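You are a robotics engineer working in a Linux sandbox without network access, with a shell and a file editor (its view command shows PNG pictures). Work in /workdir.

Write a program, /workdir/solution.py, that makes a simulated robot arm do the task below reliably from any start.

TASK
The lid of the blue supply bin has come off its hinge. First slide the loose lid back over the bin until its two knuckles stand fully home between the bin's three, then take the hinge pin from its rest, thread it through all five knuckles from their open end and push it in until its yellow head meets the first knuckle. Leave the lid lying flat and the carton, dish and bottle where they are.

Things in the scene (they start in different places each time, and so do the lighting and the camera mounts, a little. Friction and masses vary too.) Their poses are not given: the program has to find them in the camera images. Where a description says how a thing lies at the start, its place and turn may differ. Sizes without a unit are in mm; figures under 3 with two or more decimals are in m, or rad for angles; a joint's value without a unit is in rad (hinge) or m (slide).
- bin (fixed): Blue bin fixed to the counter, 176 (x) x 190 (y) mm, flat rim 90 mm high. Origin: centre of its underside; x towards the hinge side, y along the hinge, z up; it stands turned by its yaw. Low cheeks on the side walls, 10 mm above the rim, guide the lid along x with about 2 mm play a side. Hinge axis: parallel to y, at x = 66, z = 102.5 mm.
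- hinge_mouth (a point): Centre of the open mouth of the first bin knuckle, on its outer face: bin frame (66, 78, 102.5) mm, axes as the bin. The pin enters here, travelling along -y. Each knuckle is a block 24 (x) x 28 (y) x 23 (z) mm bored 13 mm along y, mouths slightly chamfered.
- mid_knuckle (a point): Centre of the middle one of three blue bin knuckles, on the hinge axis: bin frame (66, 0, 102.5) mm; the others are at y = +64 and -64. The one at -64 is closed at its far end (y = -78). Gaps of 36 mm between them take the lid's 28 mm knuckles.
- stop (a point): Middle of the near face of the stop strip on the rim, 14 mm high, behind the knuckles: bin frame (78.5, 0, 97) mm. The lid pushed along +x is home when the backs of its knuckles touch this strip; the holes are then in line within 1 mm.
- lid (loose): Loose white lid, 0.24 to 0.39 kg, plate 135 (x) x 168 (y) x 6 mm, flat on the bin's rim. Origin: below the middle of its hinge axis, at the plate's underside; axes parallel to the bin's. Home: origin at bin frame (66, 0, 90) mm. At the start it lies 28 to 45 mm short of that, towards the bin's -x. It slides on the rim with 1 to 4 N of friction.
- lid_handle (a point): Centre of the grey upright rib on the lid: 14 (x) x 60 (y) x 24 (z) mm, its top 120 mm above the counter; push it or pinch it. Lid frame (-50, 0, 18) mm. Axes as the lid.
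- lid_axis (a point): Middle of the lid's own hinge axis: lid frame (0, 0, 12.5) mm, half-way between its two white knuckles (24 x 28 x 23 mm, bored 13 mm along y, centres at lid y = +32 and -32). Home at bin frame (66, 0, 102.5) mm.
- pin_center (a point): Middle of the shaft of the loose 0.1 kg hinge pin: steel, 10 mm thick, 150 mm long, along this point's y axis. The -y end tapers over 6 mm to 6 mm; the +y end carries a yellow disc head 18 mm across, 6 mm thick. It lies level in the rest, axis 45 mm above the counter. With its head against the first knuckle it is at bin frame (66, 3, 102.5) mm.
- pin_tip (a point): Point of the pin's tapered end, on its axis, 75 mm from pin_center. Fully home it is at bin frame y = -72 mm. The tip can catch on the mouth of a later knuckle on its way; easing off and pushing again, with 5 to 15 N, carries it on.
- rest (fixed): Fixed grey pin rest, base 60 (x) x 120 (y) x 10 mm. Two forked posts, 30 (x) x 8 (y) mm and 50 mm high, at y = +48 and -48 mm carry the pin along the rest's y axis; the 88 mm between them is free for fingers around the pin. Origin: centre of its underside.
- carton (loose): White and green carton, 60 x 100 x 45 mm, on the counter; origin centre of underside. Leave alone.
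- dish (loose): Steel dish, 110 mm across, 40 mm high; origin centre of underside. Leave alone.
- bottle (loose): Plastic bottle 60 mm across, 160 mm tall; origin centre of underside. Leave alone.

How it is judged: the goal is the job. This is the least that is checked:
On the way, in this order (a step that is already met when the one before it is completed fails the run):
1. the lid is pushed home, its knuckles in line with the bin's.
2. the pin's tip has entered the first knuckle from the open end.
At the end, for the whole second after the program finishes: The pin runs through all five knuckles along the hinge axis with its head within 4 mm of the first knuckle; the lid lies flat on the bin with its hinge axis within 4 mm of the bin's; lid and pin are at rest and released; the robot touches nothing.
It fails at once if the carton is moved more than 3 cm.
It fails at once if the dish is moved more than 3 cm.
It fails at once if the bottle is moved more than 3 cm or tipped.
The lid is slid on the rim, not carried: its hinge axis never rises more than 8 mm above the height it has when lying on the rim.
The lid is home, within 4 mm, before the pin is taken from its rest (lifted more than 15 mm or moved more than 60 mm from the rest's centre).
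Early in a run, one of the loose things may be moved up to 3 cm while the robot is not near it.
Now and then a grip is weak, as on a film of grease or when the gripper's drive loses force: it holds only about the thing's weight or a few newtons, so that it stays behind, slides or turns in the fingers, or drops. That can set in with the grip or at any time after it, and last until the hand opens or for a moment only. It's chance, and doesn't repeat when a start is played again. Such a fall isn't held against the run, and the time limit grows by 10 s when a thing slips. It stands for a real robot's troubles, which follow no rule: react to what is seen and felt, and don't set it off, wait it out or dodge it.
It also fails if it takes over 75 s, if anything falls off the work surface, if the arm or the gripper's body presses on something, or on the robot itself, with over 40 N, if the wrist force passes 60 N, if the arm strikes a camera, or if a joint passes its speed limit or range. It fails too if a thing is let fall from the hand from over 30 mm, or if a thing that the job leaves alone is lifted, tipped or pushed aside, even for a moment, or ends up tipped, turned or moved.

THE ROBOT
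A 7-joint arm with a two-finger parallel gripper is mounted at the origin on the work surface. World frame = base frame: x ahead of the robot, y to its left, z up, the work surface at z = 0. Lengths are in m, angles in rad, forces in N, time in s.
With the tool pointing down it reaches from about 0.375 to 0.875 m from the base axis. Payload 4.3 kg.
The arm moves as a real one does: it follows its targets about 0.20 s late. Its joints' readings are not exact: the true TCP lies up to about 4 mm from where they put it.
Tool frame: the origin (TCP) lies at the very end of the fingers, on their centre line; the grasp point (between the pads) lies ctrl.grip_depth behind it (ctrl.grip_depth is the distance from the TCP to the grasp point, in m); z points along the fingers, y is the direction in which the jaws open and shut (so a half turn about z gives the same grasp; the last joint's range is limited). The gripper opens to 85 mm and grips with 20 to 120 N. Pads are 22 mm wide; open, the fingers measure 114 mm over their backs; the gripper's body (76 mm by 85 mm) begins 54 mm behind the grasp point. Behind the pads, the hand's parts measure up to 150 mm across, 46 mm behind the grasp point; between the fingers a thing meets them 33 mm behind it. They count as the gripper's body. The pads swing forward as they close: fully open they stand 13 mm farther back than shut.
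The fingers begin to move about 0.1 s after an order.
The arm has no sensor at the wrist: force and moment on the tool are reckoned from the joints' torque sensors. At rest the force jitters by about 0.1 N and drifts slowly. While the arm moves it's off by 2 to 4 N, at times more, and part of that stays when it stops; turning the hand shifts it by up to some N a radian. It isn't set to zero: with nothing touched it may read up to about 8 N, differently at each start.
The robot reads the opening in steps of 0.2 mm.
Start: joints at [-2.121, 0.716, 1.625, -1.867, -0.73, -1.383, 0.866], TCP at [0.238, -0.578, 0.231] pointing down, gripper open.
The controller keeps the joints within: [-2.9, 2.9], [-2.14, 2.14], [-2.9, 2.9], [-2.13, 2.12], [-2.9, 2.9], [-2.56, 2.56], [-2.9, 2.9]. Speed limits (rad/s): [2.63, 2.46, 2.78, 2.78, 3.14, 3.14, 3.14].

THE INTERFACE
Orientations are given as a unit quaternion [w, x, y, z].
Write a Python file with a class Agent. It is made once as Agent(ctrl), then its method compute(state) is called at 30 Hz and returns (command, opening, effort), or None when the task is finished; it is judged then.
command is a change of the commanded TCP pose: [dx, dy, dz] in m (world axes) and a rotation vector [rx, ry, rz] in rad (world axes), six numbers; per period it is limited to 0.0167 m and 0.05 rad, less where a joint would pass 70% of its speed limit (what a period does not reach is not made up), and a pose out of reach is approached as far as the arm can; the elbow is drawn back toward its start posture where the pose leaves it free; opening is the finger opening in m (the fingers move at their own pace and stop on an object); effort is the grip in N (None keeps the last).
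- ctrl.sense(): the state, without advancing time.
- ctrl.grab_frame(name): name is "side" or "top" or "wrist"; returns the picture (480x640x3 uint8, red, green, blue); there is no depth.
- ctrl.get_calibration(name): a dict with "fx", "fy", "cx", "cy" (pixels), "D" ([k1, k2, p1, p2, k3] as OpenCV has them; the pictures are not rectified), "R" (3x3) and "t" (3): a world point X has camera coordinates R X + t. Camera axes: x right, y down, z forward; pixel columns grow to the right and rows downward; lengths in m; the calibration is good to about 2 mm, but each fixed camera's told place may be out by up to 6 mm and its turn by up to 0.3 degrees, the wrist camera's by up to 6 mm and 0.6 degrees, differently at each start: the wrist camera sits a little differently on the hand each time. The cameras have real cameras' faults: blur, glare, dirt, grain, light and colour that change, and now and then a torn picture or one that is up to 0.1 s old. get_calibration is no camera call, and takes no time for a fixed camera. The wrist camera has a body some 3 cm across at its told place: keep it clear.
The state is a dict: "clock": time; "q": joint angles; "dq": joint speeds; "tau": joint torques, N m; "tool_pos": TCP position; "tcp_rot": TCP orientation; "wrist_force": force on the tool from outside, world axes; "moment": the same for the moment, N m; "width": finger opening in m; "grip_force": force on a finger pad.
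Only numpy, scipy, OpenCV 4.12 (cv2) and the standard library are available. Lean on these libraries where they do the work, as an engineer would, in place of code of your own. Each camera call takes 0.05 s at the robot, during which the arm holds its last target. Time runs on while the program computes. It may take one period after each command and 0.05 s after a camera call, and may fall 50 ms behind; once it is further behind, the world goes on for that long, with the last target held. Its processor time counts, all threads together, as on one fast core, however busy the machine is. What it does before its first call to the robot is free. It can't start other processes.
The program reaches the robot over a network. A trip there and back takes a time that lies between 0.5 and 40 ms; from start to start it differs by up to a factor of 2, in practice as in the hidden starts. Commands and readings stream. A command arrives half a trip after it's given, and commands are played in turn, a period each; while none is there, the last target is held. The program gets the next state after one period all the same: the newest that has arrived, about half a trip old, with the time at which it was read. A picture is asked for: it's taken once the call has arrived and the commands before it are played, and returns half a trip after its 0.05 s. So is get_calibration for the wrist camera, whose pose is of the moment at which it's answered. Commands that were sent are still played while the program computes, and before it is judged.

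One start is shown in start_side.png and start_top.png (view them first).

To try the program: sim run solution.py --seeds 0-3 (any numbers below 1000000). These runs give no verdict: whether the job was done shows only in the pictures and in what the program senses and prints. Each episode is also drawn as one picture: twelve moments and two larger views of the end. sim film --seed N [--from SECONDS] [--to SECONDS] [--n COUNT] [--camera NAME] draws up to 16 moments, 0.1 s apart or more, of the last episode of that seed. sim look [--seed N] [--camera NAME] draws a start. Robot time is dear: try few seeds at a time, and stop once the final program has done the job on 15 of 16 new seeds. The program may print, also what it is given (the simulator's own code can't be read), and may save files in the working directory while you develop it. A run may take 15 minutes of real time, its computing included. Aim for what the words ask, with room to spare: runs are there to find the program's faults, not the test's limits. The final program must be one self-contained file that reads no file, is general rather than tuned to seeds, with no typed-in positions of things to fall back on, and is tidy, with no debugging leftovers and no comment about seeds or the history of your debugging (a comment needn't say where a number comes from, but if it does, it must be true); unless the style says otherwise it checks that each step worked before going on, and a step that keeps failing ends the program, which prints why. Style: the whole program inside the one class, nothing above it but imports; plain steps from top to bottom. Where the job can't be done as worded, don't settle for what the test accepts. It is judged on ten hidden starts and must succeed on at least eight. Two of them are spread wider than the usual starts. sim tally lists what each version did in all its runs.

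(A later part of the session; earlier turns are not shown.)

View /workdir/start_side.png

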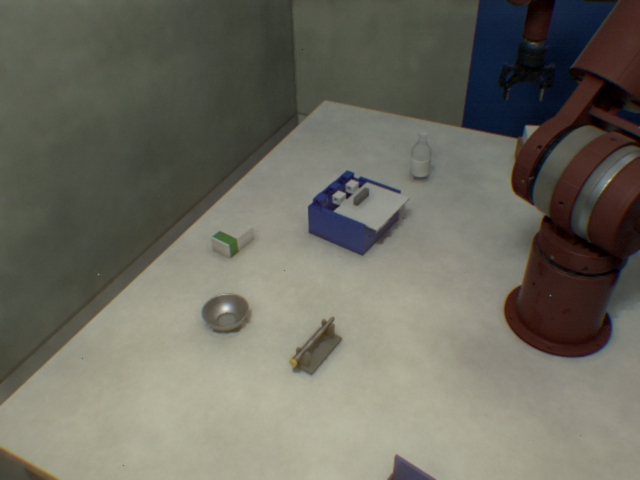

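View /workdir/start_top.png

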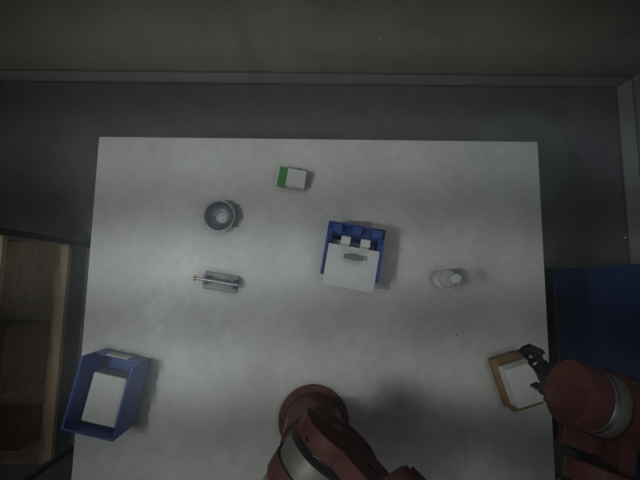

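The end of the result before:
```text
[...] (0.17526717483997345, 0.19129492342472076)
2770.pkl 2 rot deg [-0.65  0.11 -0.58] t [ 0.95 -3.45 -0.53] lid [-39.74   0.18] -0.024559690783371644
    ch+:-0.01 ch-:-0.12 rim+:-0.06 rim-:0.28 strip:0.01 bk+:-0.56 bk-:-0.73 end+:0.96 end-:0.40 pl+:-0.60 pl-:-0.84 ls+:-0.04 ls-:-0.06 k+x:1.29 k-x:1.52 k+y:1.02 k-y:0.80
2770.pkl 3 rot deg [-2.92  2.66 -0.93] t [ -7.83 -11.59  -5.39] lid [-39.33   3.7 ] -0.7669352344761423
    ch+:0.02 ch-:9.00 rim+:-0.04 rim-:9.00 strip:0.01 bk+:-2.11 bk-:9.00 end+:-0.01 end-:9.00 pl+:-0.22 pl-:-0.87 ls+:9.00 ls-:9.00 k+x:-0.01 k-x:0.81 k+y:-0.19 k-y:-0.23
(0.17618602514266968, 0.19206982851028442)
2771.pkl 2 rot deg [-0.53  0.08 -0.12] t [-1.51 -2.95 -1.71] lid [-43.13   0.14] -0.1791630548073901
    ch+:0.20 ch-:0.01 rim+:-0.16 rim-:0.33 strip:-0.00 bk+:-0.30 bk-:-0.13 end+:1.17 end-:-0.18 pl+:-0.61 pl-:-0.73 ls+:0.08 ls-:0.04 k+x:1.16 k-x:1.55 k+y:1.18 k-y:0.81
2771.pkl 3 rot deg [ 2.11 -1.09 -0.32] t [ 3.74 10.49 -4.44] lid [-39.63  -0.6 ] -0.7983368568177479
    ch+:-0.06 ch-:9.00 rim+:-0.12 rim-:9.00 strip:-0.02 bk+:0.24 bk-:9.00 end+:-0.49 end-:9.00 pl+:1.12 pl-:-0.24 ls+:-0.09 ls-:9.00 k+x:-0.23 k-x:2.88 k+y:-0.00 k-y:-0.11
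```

```bash
cd /workdir; sed -i 's/(g\[...,0\],3),(g\[...,0\],2.5)/(lin,3),(lin,2.5)/; s/^    blue=/    lin=cv2.GaussianBlur((im[...,:2].mean(2)\/255)**2.2,(0,0),.8)\n    blue=/; s/cv2.MORPH_OPEN,np.ones((3,3)));/cv2.MORPH_OPEN,np.ones((3,3)));m=cv2.morphologyEx(m,cv2.MORPH_CLOSE,np.ones((15,15)));/' fit0.py
cat >> fit0.py <<'E'
    if vi==2:
      gx,gy=np.meshgrid(np.arange(100,-130,-.25),np.arange(-105,105,.25));G=np.c_[gx.ravel(),gy.ravel(),0*gx.ravel()+100]/1e3
      uv=proj(k,Rot.from_euler('z',yaw).apply(G)+[cx,cy,0],p).astype('f4').reshape(*gx.shape,2)
      o=cv2.remap(im,uv[...,0],uv[...,1],cv2.INTER_CUBIC)[...,::-1];cv2.imwrite('r'+f[-5]+'.png',cv2.convertScaleAbs(o,alpha=1.5))
E
python3 fit0.py
```

View /workdir/r1.png

```text
(0.17838120460510254, 0.17410479485988617)
2769.pkl 2 rot deg [-0.34  0.11  0.2 ] t [-1.39  2.42  2.65] lid [-35.06   0.78] -0.1638363569576329
    ch+:-0.27 ch-:-0.26 rim+:-0.05 rim-:0.04 strip:0.01 bk+:-0.72 bk-:-0.52 end+:0.93 end-:0.01 pl+:-0.75 pl-:-0.46 ls+:-0.74 ls-:-0.47 k+x:1.08 k-x:1.49 k+y:0.36 k-y:0.64
2769.pkl 3 rot deg [ 0.43 -0.01  0.25] t [0.67 5.45 1.23] lid [-33.85   0.78] 0.6214434833634138
    ch+:0.04 ch-:9.00 rim+:-0.22 rim-:9.00 strip:0.02 bk+:-0.83 bk-:9.00 end+:9.00 end-:9.00 pl+:-0.55 pl-:-2.44 ls+:-0.18 ls-:9.00 k+x:1.15 k-x:0.19 k+y:0.10 k-y:-0.06
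(0.17526717483997345, 0.19129492342472076)
2770.pkl 2 rot deg [-0.52 -0.25 -0.69] t [ 2.82 -2.64 -0.64] lid [-40.12   0.2 ] -0.1482891327849575
    ch+:-0.25 ch-:-0.25 rim+:-0.08 rim-:0.07 strip:0.03 bk+:-0.59 bk-:-0.49 end+:0.78 end-:0.16 pl+:-0.80 pl-:-0.57 ls+:-0.71 ls-:-0.53 k+x:0.96 k-x:1.67 k+y:0.34 k-y:0.66
2770.pkl 3 rot deg [-2.36  1.96 -0.93] t [-5.51 -8.67 -3.75] lid [-39.78   2.48] -0.40134271644143404
    ch+:0.01 ch-:9.00 rim+:-0.05 rim-:9.00 strip:0.03 bk+:-1.57 bk-:9.00 end+:-0.15 end-:9.00 pl+:-0.20 pl-:-1.76 ls+:-0.79 ls-:9.00 k+x:0.30 k-x:0.57 k+y:-0.08 k-y:-0.34
(0.17618602514266968, 0.19206982851028442)
2771.pkl 2 rot deg [-0.37 -0.4  -0.21] t [ 0.83 -2.   -2.22] lid [-43.63   0.21] -0.21481965061294184
    ch+:-0.22 ch-:-0.21 rim+:-0.19 rim-:0.27 strip:0.01 bk+:-0.03 bk-:0.05 end+:0.32 end-:-0.43 pl+:-0.77 pl-:-0.47 ls+:-0.69 ls-:-0.45 k+x:0.80 k-x:1.19 k+y:0.39 k-y:0.62
2771.pkl 3 rot deg [ 0.63 -0.46 -0.31] t [ 0.89  4.32 -2.86] lid [-43.09  -0.21] 0.23862369744245132
    ch+:0.02 ch-:9.00 rim+:-0.28 rim-:9.00 strip:-0.01 bk+:0.01 bk-:0.22 end+:0.29 end-:9.00 pl+:-0.91 pl-:-0.86 ls+:0.07 ls-:9.00 k+x:0.22 k-x:0.49 k+y:0.07 k-y:-0.04
```

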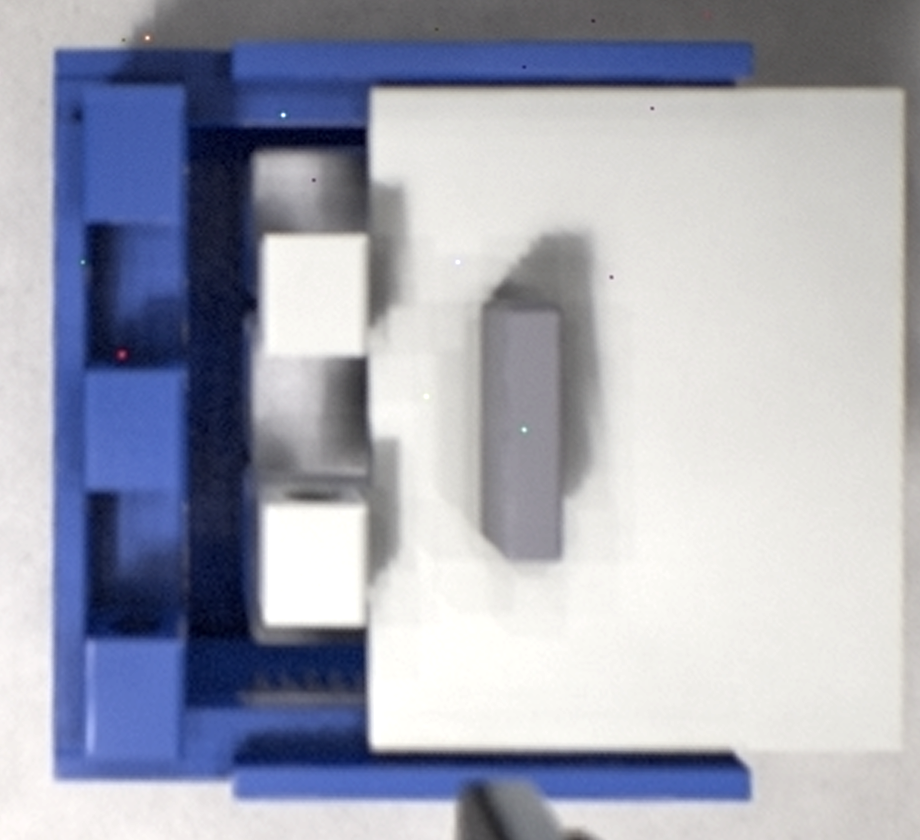

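```bash
cd /workdir; python3 -c "import matplotlib" ; cat > plot.py <<'E'
import cv2,numpy as np
def plot(panels,fn='m.png',W=1700,H=260):
    out=[]
    for name,t,Y in panels:
        im=np.full((H,W,3),255,'u1');Y=np.array(Y).reshape(len(t),-1);lo,hi=np.nanmin(Y),np.nanmax(Y)+1e-9;t=np.array(t)
        fx=lambda t:50+(t-panels[0][1][0])/(panels[0][1][-1]-panels[0][1][0])*(W-60);fy=lambda y:H-15-(y-lo)/(hi-lo)*(H-30)
        st=10**np.floor(np.log10((hi-lo)/2));st*=2 if (hi-lo)/st>10 else 1
        for y in np.arange(np.ceil(lo/st)*st,hi,st): cv2.line(im,(50,int(fy(y))),(W,int(fy(y))),(220,)*3);cv2.putText(im,f'{y:.4g}',(0,int(fy(y))),0,.4,0)
        for x in np.arange(np.ceil(t[0]),t[-1]): cv2.line(im,(int(fx(x)),0),(int(fx(x)),H),(220,)*3);cv2.putText(im,f'{x:.0f}',(int(fx(x)),H-2),0,.4,0)
        for j in range(Y.shape[1]): cv2.polylines(im,[np.c_[fx(t),fy(Y[:,j])].astype('i4')],False,[(0,0,255),(0,150,0),(255,0,0),(0,0,0),(200,0,200),(0,160,200),(160,160,0)][j],1,cv2.LINE_AA)
        cv2.putText(im,name,(60,15),0,.5,0);out.append(im)
    cv2.imwrite(fn,np.vstack(out))
E
python3 - <<'E'
import pickle,glob,numpy as np
from plot import plot
fr,log=pickle.load(open(sorted(glob.glob('d/p_*'))[1],'rb'));log=log[1:]
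t=[l['clock'] for l in log];g=lambda k:np.array([l[k] for l in log])
plot([('pos',t,g('tool_pos')),('err',t,np.clip((g('tool_pos')-g('pc'))*1e3,-6,6)),('F',t,g('wrist_force')),('q',t,g('q')),('w',t,g('width'))])
E
```

View /workdir/m.png

```text
Traceback (most recent call last):
  File "<string>", line 1, in <module>
    import matplotlib
ModuleNotFoundError: No module named 'matplotlib'
```

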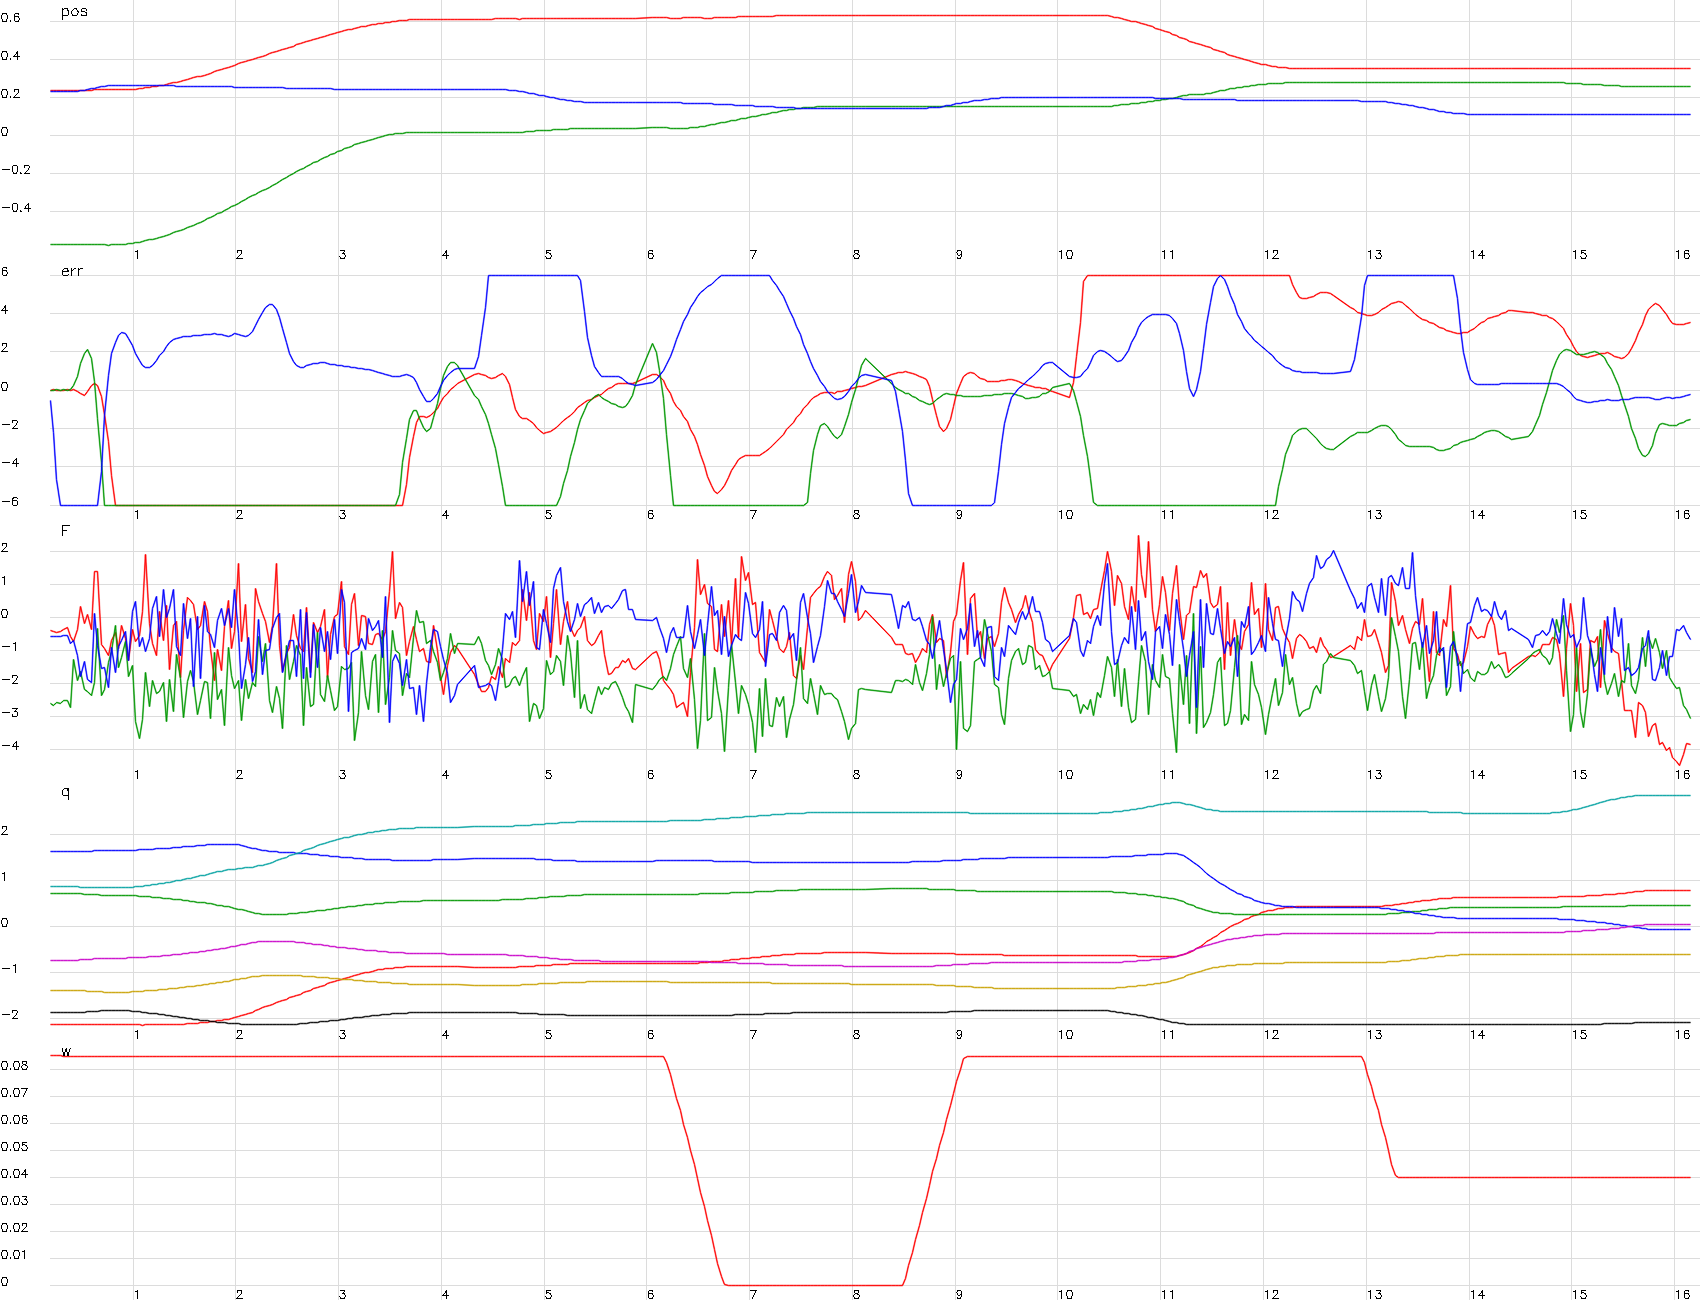

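```bash
cd /workdir; cat > solution.py <<'E'
from collections import deque

import cv2
import numpy as np
from scipy.ndimage import map_coordinates
from scipy.optimize import least_squares
from scipy.spatial.transform import Rotation


class Agent:
    """Slides the lid home, then threads the hinge pin through the knuckles.

    Lengths are in m unless marked. A hand pose is (x, y, z, heading, pitch): the heading is the
    direction of the tool's x axis, the side that carries the wrist camera. The pin is held with
    its tip on that side. Steps are generators that yield one command per period.
    """

    DT = 1 / 30
    UP = np.array([0.0, 0.0, 1.0])

    # Bin frame.
    HINGE_X, HINGE_Z, MOUTH_Y = 0.066, 0.1025, 0.078
    RIM_Z, LID_TOP_Z = 0.090, 0.096
    HANDLE_BACK = -0.057        # lid frame: the face of the rib that is pushed

    # Pin and hand.
    PIN_LENGTH, PIN_RADIUS, HEAD_THICKNESS, REST_Z = 0.150, 0.005, 0.006, 0.045
    HOLD_FROM_TIP = 0.083       # the pin's balance point, where it is gripped
    HOLD_DEPTH = 0.008          # how far the fingertips reach below the pin's axis
    PAD_HALF_WIDTH = 0.011
    CAMERA_AHEAD = 0.071        # of the TCP, for choosing viewpoints
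    FINGER_ROW = 285            # the fingers fill the wrist picture below this row

    # Edges with blue on one side, in mm: on the lid?, one end, other end, direction away from blue.
    EDGES = (
        (0, (-82, 95, 100), (35, 95, 100), (0, 1, 0)),          # cheeks
        (0, (-82, -95, 100), (35, -95, 100), (0, -1, 0)),
        (0, (-88, 88, 100), (-88, 93, 100), (-1, 0, 0)),
        (0, (-88, -88, 100), (-88, -93, 100), (-1, 0, 0)),
        (0, (50, 95, 90), (84, 95, 90), (0, 1, 0)),             # rim
        (0, (50, -95, 90), (84, -95, 90), (0, -1, 0)),
        (0, (88, -91, 90), (88, 91, 90), (1, 0, 0)),
        (1, (-16, 54, 6), (-16, 80, 6), (-1, 0, 0)),            # lid plate
        (1, (-16, -54, 6), (-16, -80, 6), (-1, 0, 0)),
        (1, (-20, 84, 6), (-90, 84, 6), (0, -1, 0)),
        (1, (-20, -84, 6), (-90, -84, 6), (0, 1, 0)),
        (1, (12, 21, 24), (12, 43, 24), (-1, 0, 0)),            # lid knuckles
        (1, (12, -21, 24), (12, -43, 24), (-1, 0, 0)),
    )

    def __init__(self, ctrl):
        self.ctrl = ctrl
        self.state = None
        self.forces = deque(maxlen=9)
        self.pose = None                    # commanded hand pose
        self.opening, self.effort = 0.085, 80.0
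        self.mount = np.zeros(6)            # correction of the wrist camera's told pose
        self.bin = np.zeros(4)              # x, y, z, yaw, as the arm's readings have them
        self.steps = self.job()

    def compute(self, state):
        self.state = state
        self.forces.append(np.array(state["wrist_force"]))
        try:
            return next(self.steps), self.opening, self.effort
        except StopIteration:
            return None
        except RuntimeError as reason:
            print(f"Stopped: {reason}")
            return None

    # ------------------------------------------------------------------ the job

    def job(self):
        tool_x = self.measured_rotation().apply([1, 0, 0])
        self.pose = np.r_[self.state["tool_pos"], np.arctan2(tool_x[1], tool_x[0]), 0.0]
        yield from self.find_bin()
        yield from self.close_lid()
        for attempt in range(4):
            pin = yield from self.find_pin(in_rest=attempt == 0)
            if not (yield from self.pick_pin(*pin)):
                continue
            if not (yield from self.start_pin()):
                continue
            if (yield from self.push_pin_home()):
                print("Done: the lid is home and the pin is through all five knuckles.")
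                return
        raise RuntimeError("the pin could not be brought into the hinge in four tries")

    def find_bin(self):
        """Finds the bin roughly from above."""
        for _ in range(5):
            found = self.blue_outline(self.look("top"), gap=3)
            if found is not None:
                self.bin = found
                return
            yield from self.wait(0.2)
        raise RuntimeError("no bin in the top picture")

    def close_lid(self):
        """Pushes the lid home with shut fingers. The views before and after, a quarter turn
        apart, and a touch on the lid also calibrate the wrist camera."""
        for _ in range(3):
            self.opening = 0.085
            yield from self.move(self.over_bin(0.062 - self.CAMERA_AHEAD, 0, 0.22, turn=0))
            before, lid = yield from self.survey_bin()
            self.opening = 0.0
            behind = self.HINGE_X + self.HANDLE_BACK - self.PAD_HALF_WIDTH
            start = behind + lid[0] - 0.013
            yield from self.move(self.over_bin(start, lid[1], 0.135, turn=0), settle=False)
            yield from self.move(self.over_bin(start, lid[1], 0.105, turn=0))
            along = self.bin_axis(0)
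            yield from self.push(along, behind - start - 0.009, speed=0.035, limit=14)
            yield from self.push(along, 0.025, speed=0.012, limit=11, zero=self.zero)
            self.note('lid stop', self.in_bin(self.state["tool_pos"]))
            yield from self.shift(-0.005 * along, duration=0.4)
            if not (yield from self.push(-self.UP, 0.018, speed=0.012, limit=5)):
                raise RuntimeError("the fingers did not find the top of the lid")
            self.bin[2] = self.state["tool_pos"][2] - self.LID_TOP_Z
            self.note('lid touch', self.bin[2])
            yield from self.shift(0.04 * self.UP)
            self.opening = 0.085
            yield from self.move(self.over_bin(0.075, self.CAMERA_AHEAD - 0.035, 0.24))
            _, lid = yield from self.survey_bin(earlier=[before])
            if abs(lid[0]) + 0.032 * abs(lid[2]) < 0.0018:
                return
        raise RuntimeError("the lid does not go home")

    def find_pin(self, in_rest):
        """Returns the centre of the pin's head and the direction from there to its tip."""
        self.opening = 0.085
        for _ in range(3):
            head = self.find_head(self.look("side"), self.REST_Z)
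            if head is None:
                yield from self.wait(0.2)
                continue
            heading = self.bin[3] - np.pi / 2
            yield from self.move(self.viewpoint(head, heading, aside=0.04))
            first = self.look("wrist")
            head = self.find_head(first, head[2], near=head, within=0.08)
            if head is None:
                continue
            heading, _ = self.find_shaft([first], head, np.arange(-np.pi, np.pi, 0.008), [0.0])
            across = self.direction(heading + np.pi / 2, 0)
            aside = (self.eye(first) - head) @ across
            yield from self.move(self.viewpoint(head, heading, aside - np.copysign(0.07, aside)))
            second = self.look("wrist")
            again = self.find_head(second, head[2], near=head, within=0.04)
            if again is None:
                continue
            crossing = self.triangulate([self.eye(first), self.eye(second)], [head, again])
            turns = heading + np.arange(-0.15, 0.15, 0.004)
            free = self.find_shaft([first, second], crossing, turns, np.arange(-0.5, 0.5, 0.02))
            head = self.on_level(self.eye(second), again, self.REST_Z + self.bin[2])
            heading, pitch = self.find_shaft([first, second], head, turns, [0.0])
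            self.note('pin', crossing, head, free, heading)
            return head, heading, pitch
        raise RuntimeError("the pin is nowhere to be seen")

    def pick_pin(self, head, heading, pitch):
        """Grips the pin at its balance point and lifts it. True if it came along."""
        axis = self.direction(heading, pitch)
        hold = head + (self.PIN_LENGTH + self.HEAD_THICKNESS / 2 - self.HOLD_FROM_TIP) * axis
        down = self.rotation([0, 0, 0, heading, pitch]).apply([0, 0, 1])
        self.opening = 0.030
        yield from self.move(self.hand(hold - 0.022 * down, heading, pitch))
        yield from self.move(self.hand(hold + self.HOLD_DEPTH * down, heading, pitch), fine=True)
        self.opening = 0.0
        yield from self.wait(0.7)
        self.held_z = self.state["tool_pos"][2] - (hold + self.HOLD_DEPTH * down)[2]
        self.note('grip', self.held_z, self.state['width'], self.state['grip_force'])
        self.look("side"); self.look("wrist")
        yield from self.shift(0.085 * self.UP)
        yield from self.wait(0.3)
        self.look("side"); self.look("wrist")
        return self.holding()

    def start_pin(self):
        """Threads the held pin into the first knuckles and lets go. True if it got there."""
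        clear = self.MOUTH_Y + self.HOLD_FROM_TIP
        level = self.HINGE_Z - self.HOLD_DEPTH + self.held_z
        yield from self.move(self.over_bin(self.HINGE_X, clear - 0.04, level + 0.04))
        if not self.holding():
            return False
        yield from self.check_hinge()
        self.look("side")
        yield from self.move(self.over_bin(self.HINGE_X, clear + 0.014, level + 0.03), settle=False)
        yield from self.move(self.over_bin(self.HINGE_X, clear + 0.010, level), fine=True)
        self.look("side"); self.look("wrist")
        inward = -self.bin_axis(1)
        end = self.MOUTH_Y + self.PAD_HALF_WIDTH + 0.009
        for _ in range(4):
            left = self.in_bin(self.pose[:3])[1] - end
            if not (yield from self.push(inward, left, speed=0.022, limit=10, give=True)):
                break
            self.note('caught', self.in_bin(self.state["tool_pos"]))
            yield from self.shift(-0.004 * inward)
            yield from self.wait(0.3)
        else:
            raise RuntimeError("the pin does not go in")
        yield from self.wait(0.3)
        self.note('in', self.in_bin(self.state["tool_pos"]), self.force() - self.zero)
        self.look("side"); self.look("wrist")
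        self.opening = 0.020
        yield from self.wait(0.4)
        yield from self.shift(0.03 * self.UP)
        return True

    def push_pin_home(self):
        """Pushes on the pin's head with shut fingers. False if the pin is not in the hinge."""
        inward = -self.bin_axis(1)
        home = self.MOUTH_Y + self.HEAD_THICKNESS / 2
        contact = self.HEAD_THICKNESS / 2 + self.PAD_HALF_WIDTH
        expected = self.in_bin(self.pose[:3])[1] + self.PIN_LENGTH - self.HOLD_FROM_TIP
        for _ in range(4):
            self.opening = 0.0
            yield from self.move(self.over_bin(self.HINGE_X, expected + 0.035, 0.13))
            near = self.in_world([self.HINGE_X, expected, self.HINGE_Z - 0.003])
            head = self.find_head(self.look("wrist"), near[2], near=near, within=0.05)
            if head is None:
                return False
            x, y, _ = self.in_bin(head)
            self.note('head', x, y)
            if y < home + 0.0025:
                yield from self.shift(0.05 * self.UP)
                yield from self.wait(0.3)
                return True
            start = y + contact + 0.010
            yield from self.move(self.over_bin((x + self.HINGE_X) / 2, start, self.RIM_Z + 0.0045))
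            caught = yield from self.push(inward, start - home - contact - 0.008, speed=0.035, limit=12)
            for _ in range(5):
                if caught:
                    yield from self.shift(-0.004 * inward)
                    yield from self.wait(0.2)
                left = self.in_bin(self.pose[:3])[1] - home - contact
                caught = yield from self.push(inward, left + 0.012, speed=0.014, limit=12, zero=self.zero)
                expected = self.in_bin(self.state["tool_pos"])[1] - contact
                self.note('pushed', self.in_bin(self.state["tool_pos"]), caught)
                if expected < home + 0.004:
                    break
            yield from self.shift(-0.01 * inward, duration=0.5)
        raise RuntimeError("the pin does not go all the way in")

    def holding(self):
        return abs(self.state["width"] - 2 * self.PIN_RADIUS) < 0.004

    def note(self, *a):
        print(f"{self.state['clock']:.1f}", *[np.round(x, 4) if not isinstance(x, str) else x for x in a])

    # ------------------------------------------------------------------ frames

    @staticmethod
    def rotation(pose):
        """Tool orientation: fingers down, x along the heading and raised by the pitch."""
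        return Rotation.from_euler("ZYX", [pose[3], -pose[4], np.pi])

    @staticmethod
    def direction(heading, pitch):
        return np.stack(np.broadcast_arrays(np.cos(heading) * np.cos(pitch),
                                            np.sin(heading) * np.cos(pitch), np.sin(pitch)), -1)

    @staticmethod
    def hand(position, heading, pitch=0.0):
        """A hand pose, its heading unwrapped into the range the last joint can serve."""
        bearing = np.arctan2(position[1], position[0])
        twist = (bearing - heading + 2.8) % (2 * np.pi) - 2.8
        return np.r_[position, bearing - twist, pitch]

    def measured_rotation(self):
        return Rotation.from_quat(self.state["tcp_rot"], scalar_first=True)

    def bin_axis(self, index):
        return Rotation.from_euler("z", self.bin[3]).as_matrix()[:, index]

    def in_world(self, point):
        return Rotation.from_euler("z", self.bin[3]).apply(point) + self.bin[:3]

    def in_bin(self, point):
        return Rotation.from_euler("z", -self.bin[3]).apply(point - self.bin[:3])

    def over_bin(self, x, y, z, turn=-np.pi / 2):
        """Hand pose given in the bin's frame; by default it heads the way the pin goes in."""
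        return self.hand(self.in_world([x, y, z]), self.bin[3] + turn)

    def viewpoint(self, head, heading, aside):
        """Hand pose from which the wrist camera sees the whole pin, `aside` to its left."""
        place = (head + 0.03 * self.direction(heading, 0) + 0.125 * self.UP
                 + (aside + 0.013) * self.direction(heading + np.pi / 2, 0))
        return self.hand(place, heading)

    # ------------------------------------------------------------------ motion

    def step_to(self, pose):
        turn = (self.rotation(pose) * self.rotation(self.pose).inv()).as_rotvec()
        command = np.r_[pose[:3] - self.pose[:3], turn]
        self.pose = np.array(pose)
        return command

    def wait(self, seconds):
        for _ in range(round(seconds / self.DT)):
            yield np.zeros(6)

    def move(self, goal, settle=True, fine=False, duration=None):
        """Minimum-jerk move along an arc around the arm's base."""
        distance = np.linalg.norm(goal[:3] - self.pose[:3])
        angle = np.linalg.norm(goal[3:] - self.pose[3:])
        duration = duration or max(0.4 + 2.2 * np.sqrt(distance), 4.6 * distance, 1.45 * angle)
        first, last = (np.r_[np.hypot(*p[:2]), np.arctan2(p[1], p[0]), p[2:]] for p in (self.pose, goal))
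        for u in np.linspace(0, 1, round(duration / self.DT) + 1)[1:]:
            radius, bearing, *rest = first + (last - first) * u ** 3 * (10 - 15 * u + 6 * u * u)
            yield self.step_to(np.r_[radius * np.cos(bearing), radius * np.sin(bearing), rest])
        if settle:
            yield from self.settle(0.0006 if fine else 0.002)

    def shift(self, offset, duration=None):
        yield from self.move(self.pose + np.r_[offset, 0, 0], settle=False, duration=duration)

    def settle(self, tolerance):
        """Waits for the arm to arrive, making up for what the controller's limits cut off."""
        yield from self.wait(0.3)
        trail = deque(maxlen=5)
        for _ in range(60):
            trail.append(np.array(self.state["tool_pos"]))
            offset = self.pose[:3] - trail[-1]
            turn = (self.rotation(self.pose) * self.measured_rotation().inv()).as_rotvec()
            still = len(trail) == 5 and np.linalg.norm(trail[-1] - trail[0]) < 0.0005
            if still and np.linalg.norm(offset) < tolerance and np.linalg.norm(turn) < 0.006:
                return
            yield 0.05 * np.r_[offset, turn]

    def force(self, samples=3):
        return np.mean(list(self.forces)[-samples:], axis=0)

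    def push(self, direction, distance, speed, limit, zero=None, give=False):
        """Advances in a straight line; True if a force of `limit` stopped it. With `give` the
        hand yields to sideways forces."""
        self.zero = self.force(9) if zero is None else zero
        count = max(1, round(distance / speed / self.DT))
        for _ in range(count):
            load = self.force() - self.zero
            if -load @ direction > limit:
                return True
            step = direction * distance / count
            sideways = load - (load @ direction) * direction
            size = np.linalg.norm(sideways)
            if give and size > 3:
                step = step + sideways / size * min(size - 3, 6) * 0.001 * self.DT
            yield self.step_to(self.pose + np.r_[step, 0, 0])
        return False

    # ------------------------------------------------------------------ cameras

    def look(self, name):
        image = self.ctrl.grab_frame(name)
        told = self.ctrl.get_calibration(name)
        matrix = np.array([[told["fx"], 0, told["cx"]], [0, told["fy"], told["cy"]], [0, 0, 1]])
        return {"name": name, "image": cv2.medianBlur(image, 3).astype(np.float32), "K": matrix,
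                "D": np.array(told["D"], float), "R": np.array(told["R"]), "t": np.array(told["t"])}

    def extrinsics(self, view, mount=None):
        if view["name"] != "wrist":
            return view["R"], view["t"]
        mount = self.mount if mount is None else mount
        turn = cv2.Rodrigues(mount[:3])[0]
        return turn @ view["R"], turn @ view["t"] + mount[3:]

    def eye(self, view):
        turn, offset = self.extrinsics(view)
        return -turn.T @ offset

    def project(self, view, points, mount=None):
        """Pixels of world points of any array shape (cv2.projectPoints is slow for big arrays)."""
        turn, offset = self.extrinsics(view, mount)
        x, y, z = np.moveaxis(points @ turn.T + offset, -1, 0)
        x, y = x / z, y / z
        k1, k2, p1, p2, k3 = view["D"]
        r2 = np.minimum(x * x + y * y, 1.5)
        radial = 1 + r2 * (k1 + r2 * (k2 + r2 * k3))
        bent = np.stack([x * radial + 2 * p1 * x * y + p2 * (r2 + 2 * x * x),
                         y * radial + 2 * p2 * x * y + p1 * (r2 + 2 * y * y)], -1)
        return bent * np.diag(view["K"])[:2] + view["K"][:2, 2]

    def unproject(self, view, pixels, z):
        """World points at height z seen in the given pixels."""
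        flat = cv2.undistortPoints(np.array(pixels, float).reshape(-1, 1, 2), view["K"], view["D"])
        rays = np.c_[flat[:, 0], np.ones(len(flat))] @ self.extrinsics(view)[0]
        return self.on_level(self.eye(view), self.eye(view) + rays, z)

    @staticmethod
    def on_level(eye, points, z):
        """Where the rays from the eye through the points are at height z."""
        rays = points - eye
        return eye + rays * (z - eye[2]) / rays[..., 2:]

    @staticmethod
    def triangulate(eyes, points):
        rays = [(p - e) / np.linalg.norm(p - e) for e, p in zip(eyes, points)]
        across = [np.eye(3) - np.outer(r, r) for r in rays]
        return np.linalg.solve(sum(across), sum(a @ e for a, e in zip(across, eyes)))

    @staticmethod
    def sample(channel, pixels):
        return map_coordinates(channel, [pixels[..., 1], pixels[..., 0]], order=1, mode="nearest")

    # ------------------------------------------------------------------ seeing the bin

    @staticmethod
    def blueness(view):
        red, _, blue = cv2.split(cv2.GaussianBlur(view["image"], (0, 0), 0.8))
        return (blue - red) / (blue + red + 20)

    def blue_outline(self, view, gap):
        """Rough bin pose from the blue patch that has the bin's size, or None."""
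        blue = self.blueness(view)
        mask = (blue > np.median(blue) + 0.16).astype(np.uint8)
        count, labels, stats, _ = cv2.connectedComponentsWithStats(cv2.dilate(mask, np.ones((gap, gap))))
        best, best_misfit = None, 0.06
        for label in np.flatnonzero(stats[1:, cv2.CC_STAT_AREA] > 300) + 1:
            rows, columns = np.nonzero((labels == label) & (mask > 0))
            points = self.unproject(view, np.c_[columns, rows][::1 + len(rows) // 4000], 0.095)[:, :2]
            centre, size, degrees = cv2.minAreaRect(points.astype(np.float32))
            misfit = abs(min(size) - 0.176) + abs(max(size) - 0.190)
            if misfit < best_misfit and 0.3 < np.hypot(*centre) < 0.95:
                # The lid covers all but the hinge side, so most of the blue lies that way.
                yaws = np.radians(degrees) + np.pi / 2 * np.arange(-2, 2)
                yaw = yaws[np.argmax(self.direction(yaws, 0)[:, :2] @ (points.mean(0) - centre))]
                best, best_misfit = np.r_[centre, self.bin[2], yaw], misfit
        return best

    def edge_model(self):
        """Points along the edges: whether on the lid, place, direction away from the blue."""
        rows = [np.r_[on_lid, point / 1000, away] for on_lid, a, b, away in self.EDGES
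                for point in np.linspace(a, b, 3 + int(np.linalg.norm(np.subtract(a, b)) / 3))]
        rows = np.array(rows)
        return rows[:, 0] > 0, rows[:, 1:4], rows[:, 4:]

    def place_edges(self, points, on_lid, bin_pose, lid):
        """World places of edge points; `lid` is the lid's x, y and yaw relative to home."""
        seated = points @ cv2.Rodrigues(lid[2] * self.UP)[0].T + [self.HINGE_X + lid[0], lid[1], self.RIM_Z]
        points = np.where(on_lid[:, None], seated, points)
        return points @ cv2.Rodrigues(bin_pose[3] * self.UP)[0].T + bin_pose[:3]

    def match_edges(self, view, lid, reach):
        """Searches `reach` pixels to both sides of each modelled edge point for the real edge."""
        on_lid, points, away = self.edge_model()
        here, beside, ahead = (self.project(view, self.place_edges(points + 0.001 * d, on_lid, self.bin, lid))
                               for d in (0, away, np.cross(away, self.UP)))
        normal = (ahead - here)[:, ::-1] * [1, -1]
        normal *= (np.sign(np.sum(normal * (beside - here), 1)) / np.linalg.norm(normal, axis=1))[:, None]
        blue = self.blueness(view)
        light = cv2.GaussianBlur((view["image"][..., :2].mean(2) / 255) ** 1.5, (0, 0), 0.8)
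        offsets = np.arange(-reach, reach + 0.1, 0.25)
        line = here[:, None] + offsets[:, None] * normal[:, None]
        channel = -blue if reach > 4 else light
        rise = self.sample(channel, line + normal[:, None]) - self.sample(channel, line - normal[:, None])
        peak = rise.argmax(1)
        found = here + offsets[peak, None] * normal
        contrast = self.sample(blue, found - 2.5 * normal) - self.sample(blue, found + 2.5 * normal)
        visible = np.all((here > 6) & (here < [634, self.FINGER_ROW]), axis=1)
        good = visible & (contrast > 0.08) & (peak > 0) & (peak < len(offsets) - 1)
        return points[good], on_lid[good], found[good], normal[good], visible.sum()

    def fit_bin(self, views, spread, reaches):
        """Adjusts camera mount, bin pose and each view's lid pose to the edges in the views.
        `spread` says how far the mount and the bin may move. True if the edges fit."""
        spread = np.r_[spread, np.tile([0.02, 0.004, 0.02], len(views))]
        prior = np.concatenate([self.mount, self.bin] + [view["lid"] for view in views])
        change = np.zeros(len(prior))

        def misfit(change):
            values = prior + change * spread
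            errors = []
            for view, lid, (points, on_lid, found, normal, _) in zip(views, values[10:].reshape(-1, 3), matches):
                pixels = self.project(view, self.place_edges(points, on_lid, values[6:10], lid), values[:6])
                errors.append(np.sum((pixels - found) * normal, 1))
            return np.concatenate(errors + [change])

        for reach in reaches:
            matches = [self.match_edges(view, view["lid"], reach) for view in views]
            fit = least_squares(misfit, change, loss="soft_l1", f_scale=0.7, ftol=1e-4, max_nfev=15)
            change = fit.x
            values = prior + change * spread
            self.mount, self.bin = values[:6], values[6:10]
            for view, lid in zip(views, values[10:].reshape(-1, 3)):
                view["lid"] = lid
        share = np.sum(np.abs(fit.fun[:-len(prior)]) < 1.5) / max(1, sum(match[-1] for match in matches))
        self.note('fit', share, np.median(np.abs(fit.fun[:-len(prior)])), self.mount, self.bin, views[-1]['lid'])
        if share < 0.6:
            self.mount, self.bin = prior[:6], prior[6:10]
        return share >= 0.6

    def find_lid(self, view):
        """Rough x of the lid relative to home: where its plate's edge meets the blue rim."""
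        slides = np.arange(-0.08, 0.006, 0.001)
        points = np.array([[[self.HINGE_X - 0.016 + slide, y, self.LID_TOP_Z] for slide in slides]
                           for y in (-0.081, -0.079, -0.077, 0.077, 0.079, 0.081)])
        pixels = self.project(view, self.in_world(points.reshape(-1, 3)).reshape(points.shape))
        blue = np.minimum(self.sample(self.blueness(view), pixels), 0.3).mean(0)
        return slides[np.argmin(np.cumsum(blue - (blue.min() + blue.max()) / 2))]

    def survey_bin(self, earlier=()):
        """Fits bin and lid in a wrist view of the whole bin. Returns the view and the lid's pose."""
        for _ in range(4):
            view = self.look("wrist")
            if not earlier:
                rough = self.blue_outline(view, gap=15)
                self.bin = self.bin if rough is None else rough
            view["lid"] = np.array([0.0 if earlier else self.find_lid(view), 0, 0])
            spread = [0.01] * 3 + [0.005] * 3 + [0.02, 0.02, 0, 0.05]
            if self.fit_bin([*earlier, view], spread, (24, 14, 7, 3, 2.5) if earlier else (10, 6, 3, 2.5)):
                return view, view["lid"]
            yield from self.wait(0.2)
        raise RuntimeError("the bin's edges cannot be made out in the wrist picture")

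    def check_hinge(self):
        """Measures the bin again from close by, in the posture that will insert the pin."""
        for _ in range(3):
            view = self.look("wrist")
            view["lid"] = np.zeros(3)
            if self.fit_bin([view], [0] * 6 + [0.003, 0.003, 0, 0.001], (12, 6, 3)):
                return
            yield from self.wait(0.1)

    # ------------------------------------------------------------------ seeing the pin

    def find_head(self, view, z, near=None, within=None):
        """The pin's yellow head, taken to lie at height z, or None."""
        image = cv2.GaussianBlur(view["image"], (0, 0), 0.8)
        coarse = image[::8, ::8].reshape(-1, 3)
        light = coarse.sum(1)
        image = image / np.median(coarse[light >= np.percentile(light, 60)], axis=0)
        yellow = np.minimum(image[..., 0], image[..., 1]) - image[..., 2]
        _, labels, stats, centres = cv2.connectedComponentsWithStats((yellow > 0.12).astype(np.uint8))
        best, best_score = None, 0.17
        for label in np.flatnonzero(stats[1:, cv2.CC_STAT_AREA] >= 6) + 1:
            place = self.unproject(view, centres[label], z)[0]
            if near is None:
                if place[0] < 0.15 or not 0.3 < np.hypot(*place[:2]) < 0.9:
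                    continue
            elif np.linalg.norm(place - near) > within:
                continue
            rows, columns = np.nonzero(labels == label)
            values = yellow[rows, columns]
            core = values > values.max() / 2
            pixel_size = np.linalg.norm(place - self.eye(view)) / view["K"][0, 0]
            score = np.median(values[core])
            if score > best_score and 40e-6 < core.sum() * pixel_size ** 2 < 700e-6:
                best, best_score = self.unproject(view, [columns[core].mean(), rows[core].mean()], z)[0], score
        return best

    def find_shaft(self, views, head, headings, pitches):
        """The heading and pitch along which two edges, a shaft's width apart, lead from the head."""
        headings, pitches = (grid.ravel() for grid in np.meshgrid(headings, pitches))
        axes = self.direction(headings, pitches)[:, None]
        centres = head + np.linspace(0.010, 0.145, 28)[:, None] * axes
        score = np.zeros(len(headings))
        for view in views:
            grey = np.log(cv2.GaussianBlur(view["image"].mean(2), (0, 0), 0.8) + 10)
            across = np.cross(axes, head - self.eye(view))
            across /= np.linalg.norm(across, axis=-1, keepdims=True)
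            a, b, c, d = (self.sample(grey, self.project(view, centres + offset * across))
                          for offset in (-0.006, -0.004, 0.004, 0.006))
            score += np.sqrt(np.minimum(abs(a - b), 0.25) * np.minimum(abs(d - c), 0.25)).mean(1)
        best = np.argmax(score)
        return headings[best], pitches[best]
E
cat > dev_tail.py <<'E'

import pickle, time, traceback
Base=Agent
class Agent(Base):
    def __init__(s,c):
        super().__init__(c); s.fr=[]; s.log=[]; s.t0=int(time.time()*1000); np.set_printoptions(suppress=True,linewidth=200)
    def note(self, *a):
        print(f"{self.state['clock']:.1f}", *[np.round(x, 4) if not isinstance(x, str) else x for x in a])
    def look(s,n):
        v=super().look(n); import sys
        s.fr.append((sys._getframe(1).f_code.co_name,n,v['image'].astype('u1'),{k:v[k] for k in v if k!='image'},dict(s.state),s.mount.copy(),s.bin.copy())); return v
    def compute(s,st):
        try: r=super().compute(st)
        except Exception: traceback.print_exc(); print(traceback.format_exc()); r=None
        s.log.append(dict(st,pc=s.pose.copy(),bin=s.bin.copy()))
        if r is None or st['clock']>94:
            s.look('wrist'); fn=f"d/r_{s.t0}.pkl"; print(fn); pickle.dump((s.fr,s.log),open(fn,'wb')); return None
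        return r
E
cat > go.sh <<'E'
cat solution.py dev_tail.py $2 > dev.py; sim run dev.py --seeds $1
E
cat > off.py <<'E'
import pickle,glob,cv2,numpy as np,time
from solution import Agent
np.set_printoptions(precision=4,suppress=True,linewidth=170)
class C:
    def grab_frame(s,n): return s.f[2]
    def get_calibration(s,n): return s.f[3]
for f in sorted(glob.glob('d/p_*')):
    fr,_=pickle.load(open(f,'rb'));c=C();a=Agent(c);a.state={'clock':0}
    def V(i): c.f=fr[i];return a.look(fr[i][1])
    a.bin=a.blue_outline(V(0),3);print(a.bin);V(2);t=time.time()
    try: next(a.survey_bin())
    except StopIteration: pass
    print(time.time()-t)
    h=a.find_head(V(1),.045);print('side',h)
    for i in (7,8):
        t=time.time();v=V(i);hh=a.find_head(v,.045,h,.08);print(hh,a.find_shaft([v],hh,np.arange(-np.pi,np.pi,.008),[0.]),time.time()-t)
E
python3 off.py
```

```text
[ 0.6003 -0.0862  0.     -0.1812]
0.0 fit 0.9558 0.0473 [-0.0113  0.007   0.0011 -0.0002  0.     -0.0006] [ 0.5934 -0.0846  0.     -0.1841] [-0.0353  0.001   0.0012]
0.09917426109313965
side [0.4731 0.382  0.045 ]
[0.4648 0.3798 0.045 ] (np.float64(-1.5255926535897917), np.float64(0.0)) 0.018814563751220703
[0.465  0.3796 0.045 ] (np.float64(-1.5335926535897917), np.float64(0.0)) 0.017099618911743164
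[ 0.5915 -0.0196  0.      0.1943]
0.0 fit 0.9096 0.243 [-0.0082  0.0008 -0.0003 -0.      0.0005 -0.0029] [ 0.5981 -0.0262  0.      0.1999] [-0.0409  0.0004  0.0011]
0.10242986679077148
side [0.3481 0.33   0.045 ]
[0.3552 0.3329 0.045 ] (np.float64(-1.0615926535897913), np.float64(0.0)) 0.016002416610717773
[0.3554 0.3329 0.045 ] (np.float64(-1.0935926535897913), np.float64(0.0)) 0.01826024055480957
[ 0.5575 -0.0785  0.      0.0359]
0.0 fit 0.9556 0.2408 [-0.0065  0.007   0.0015 -0.0002  0.0001 -0.0009] [ 0.557  -0.0753  0.      0.0361] [-0.0432  0.0005  0.0006]
0.09344005584716797
side [0.5765 0.341  0.045 ]
[0.5763 0.3469 0.045 ] (np.float64(-1.4295926535897916), np.float64(0.0)) 0.013986825942993164
[0.576  0.3477 0.045 ] (np.float64(-1.4295926535897916), np.float64(0.0)) 0.014216423034667969
```

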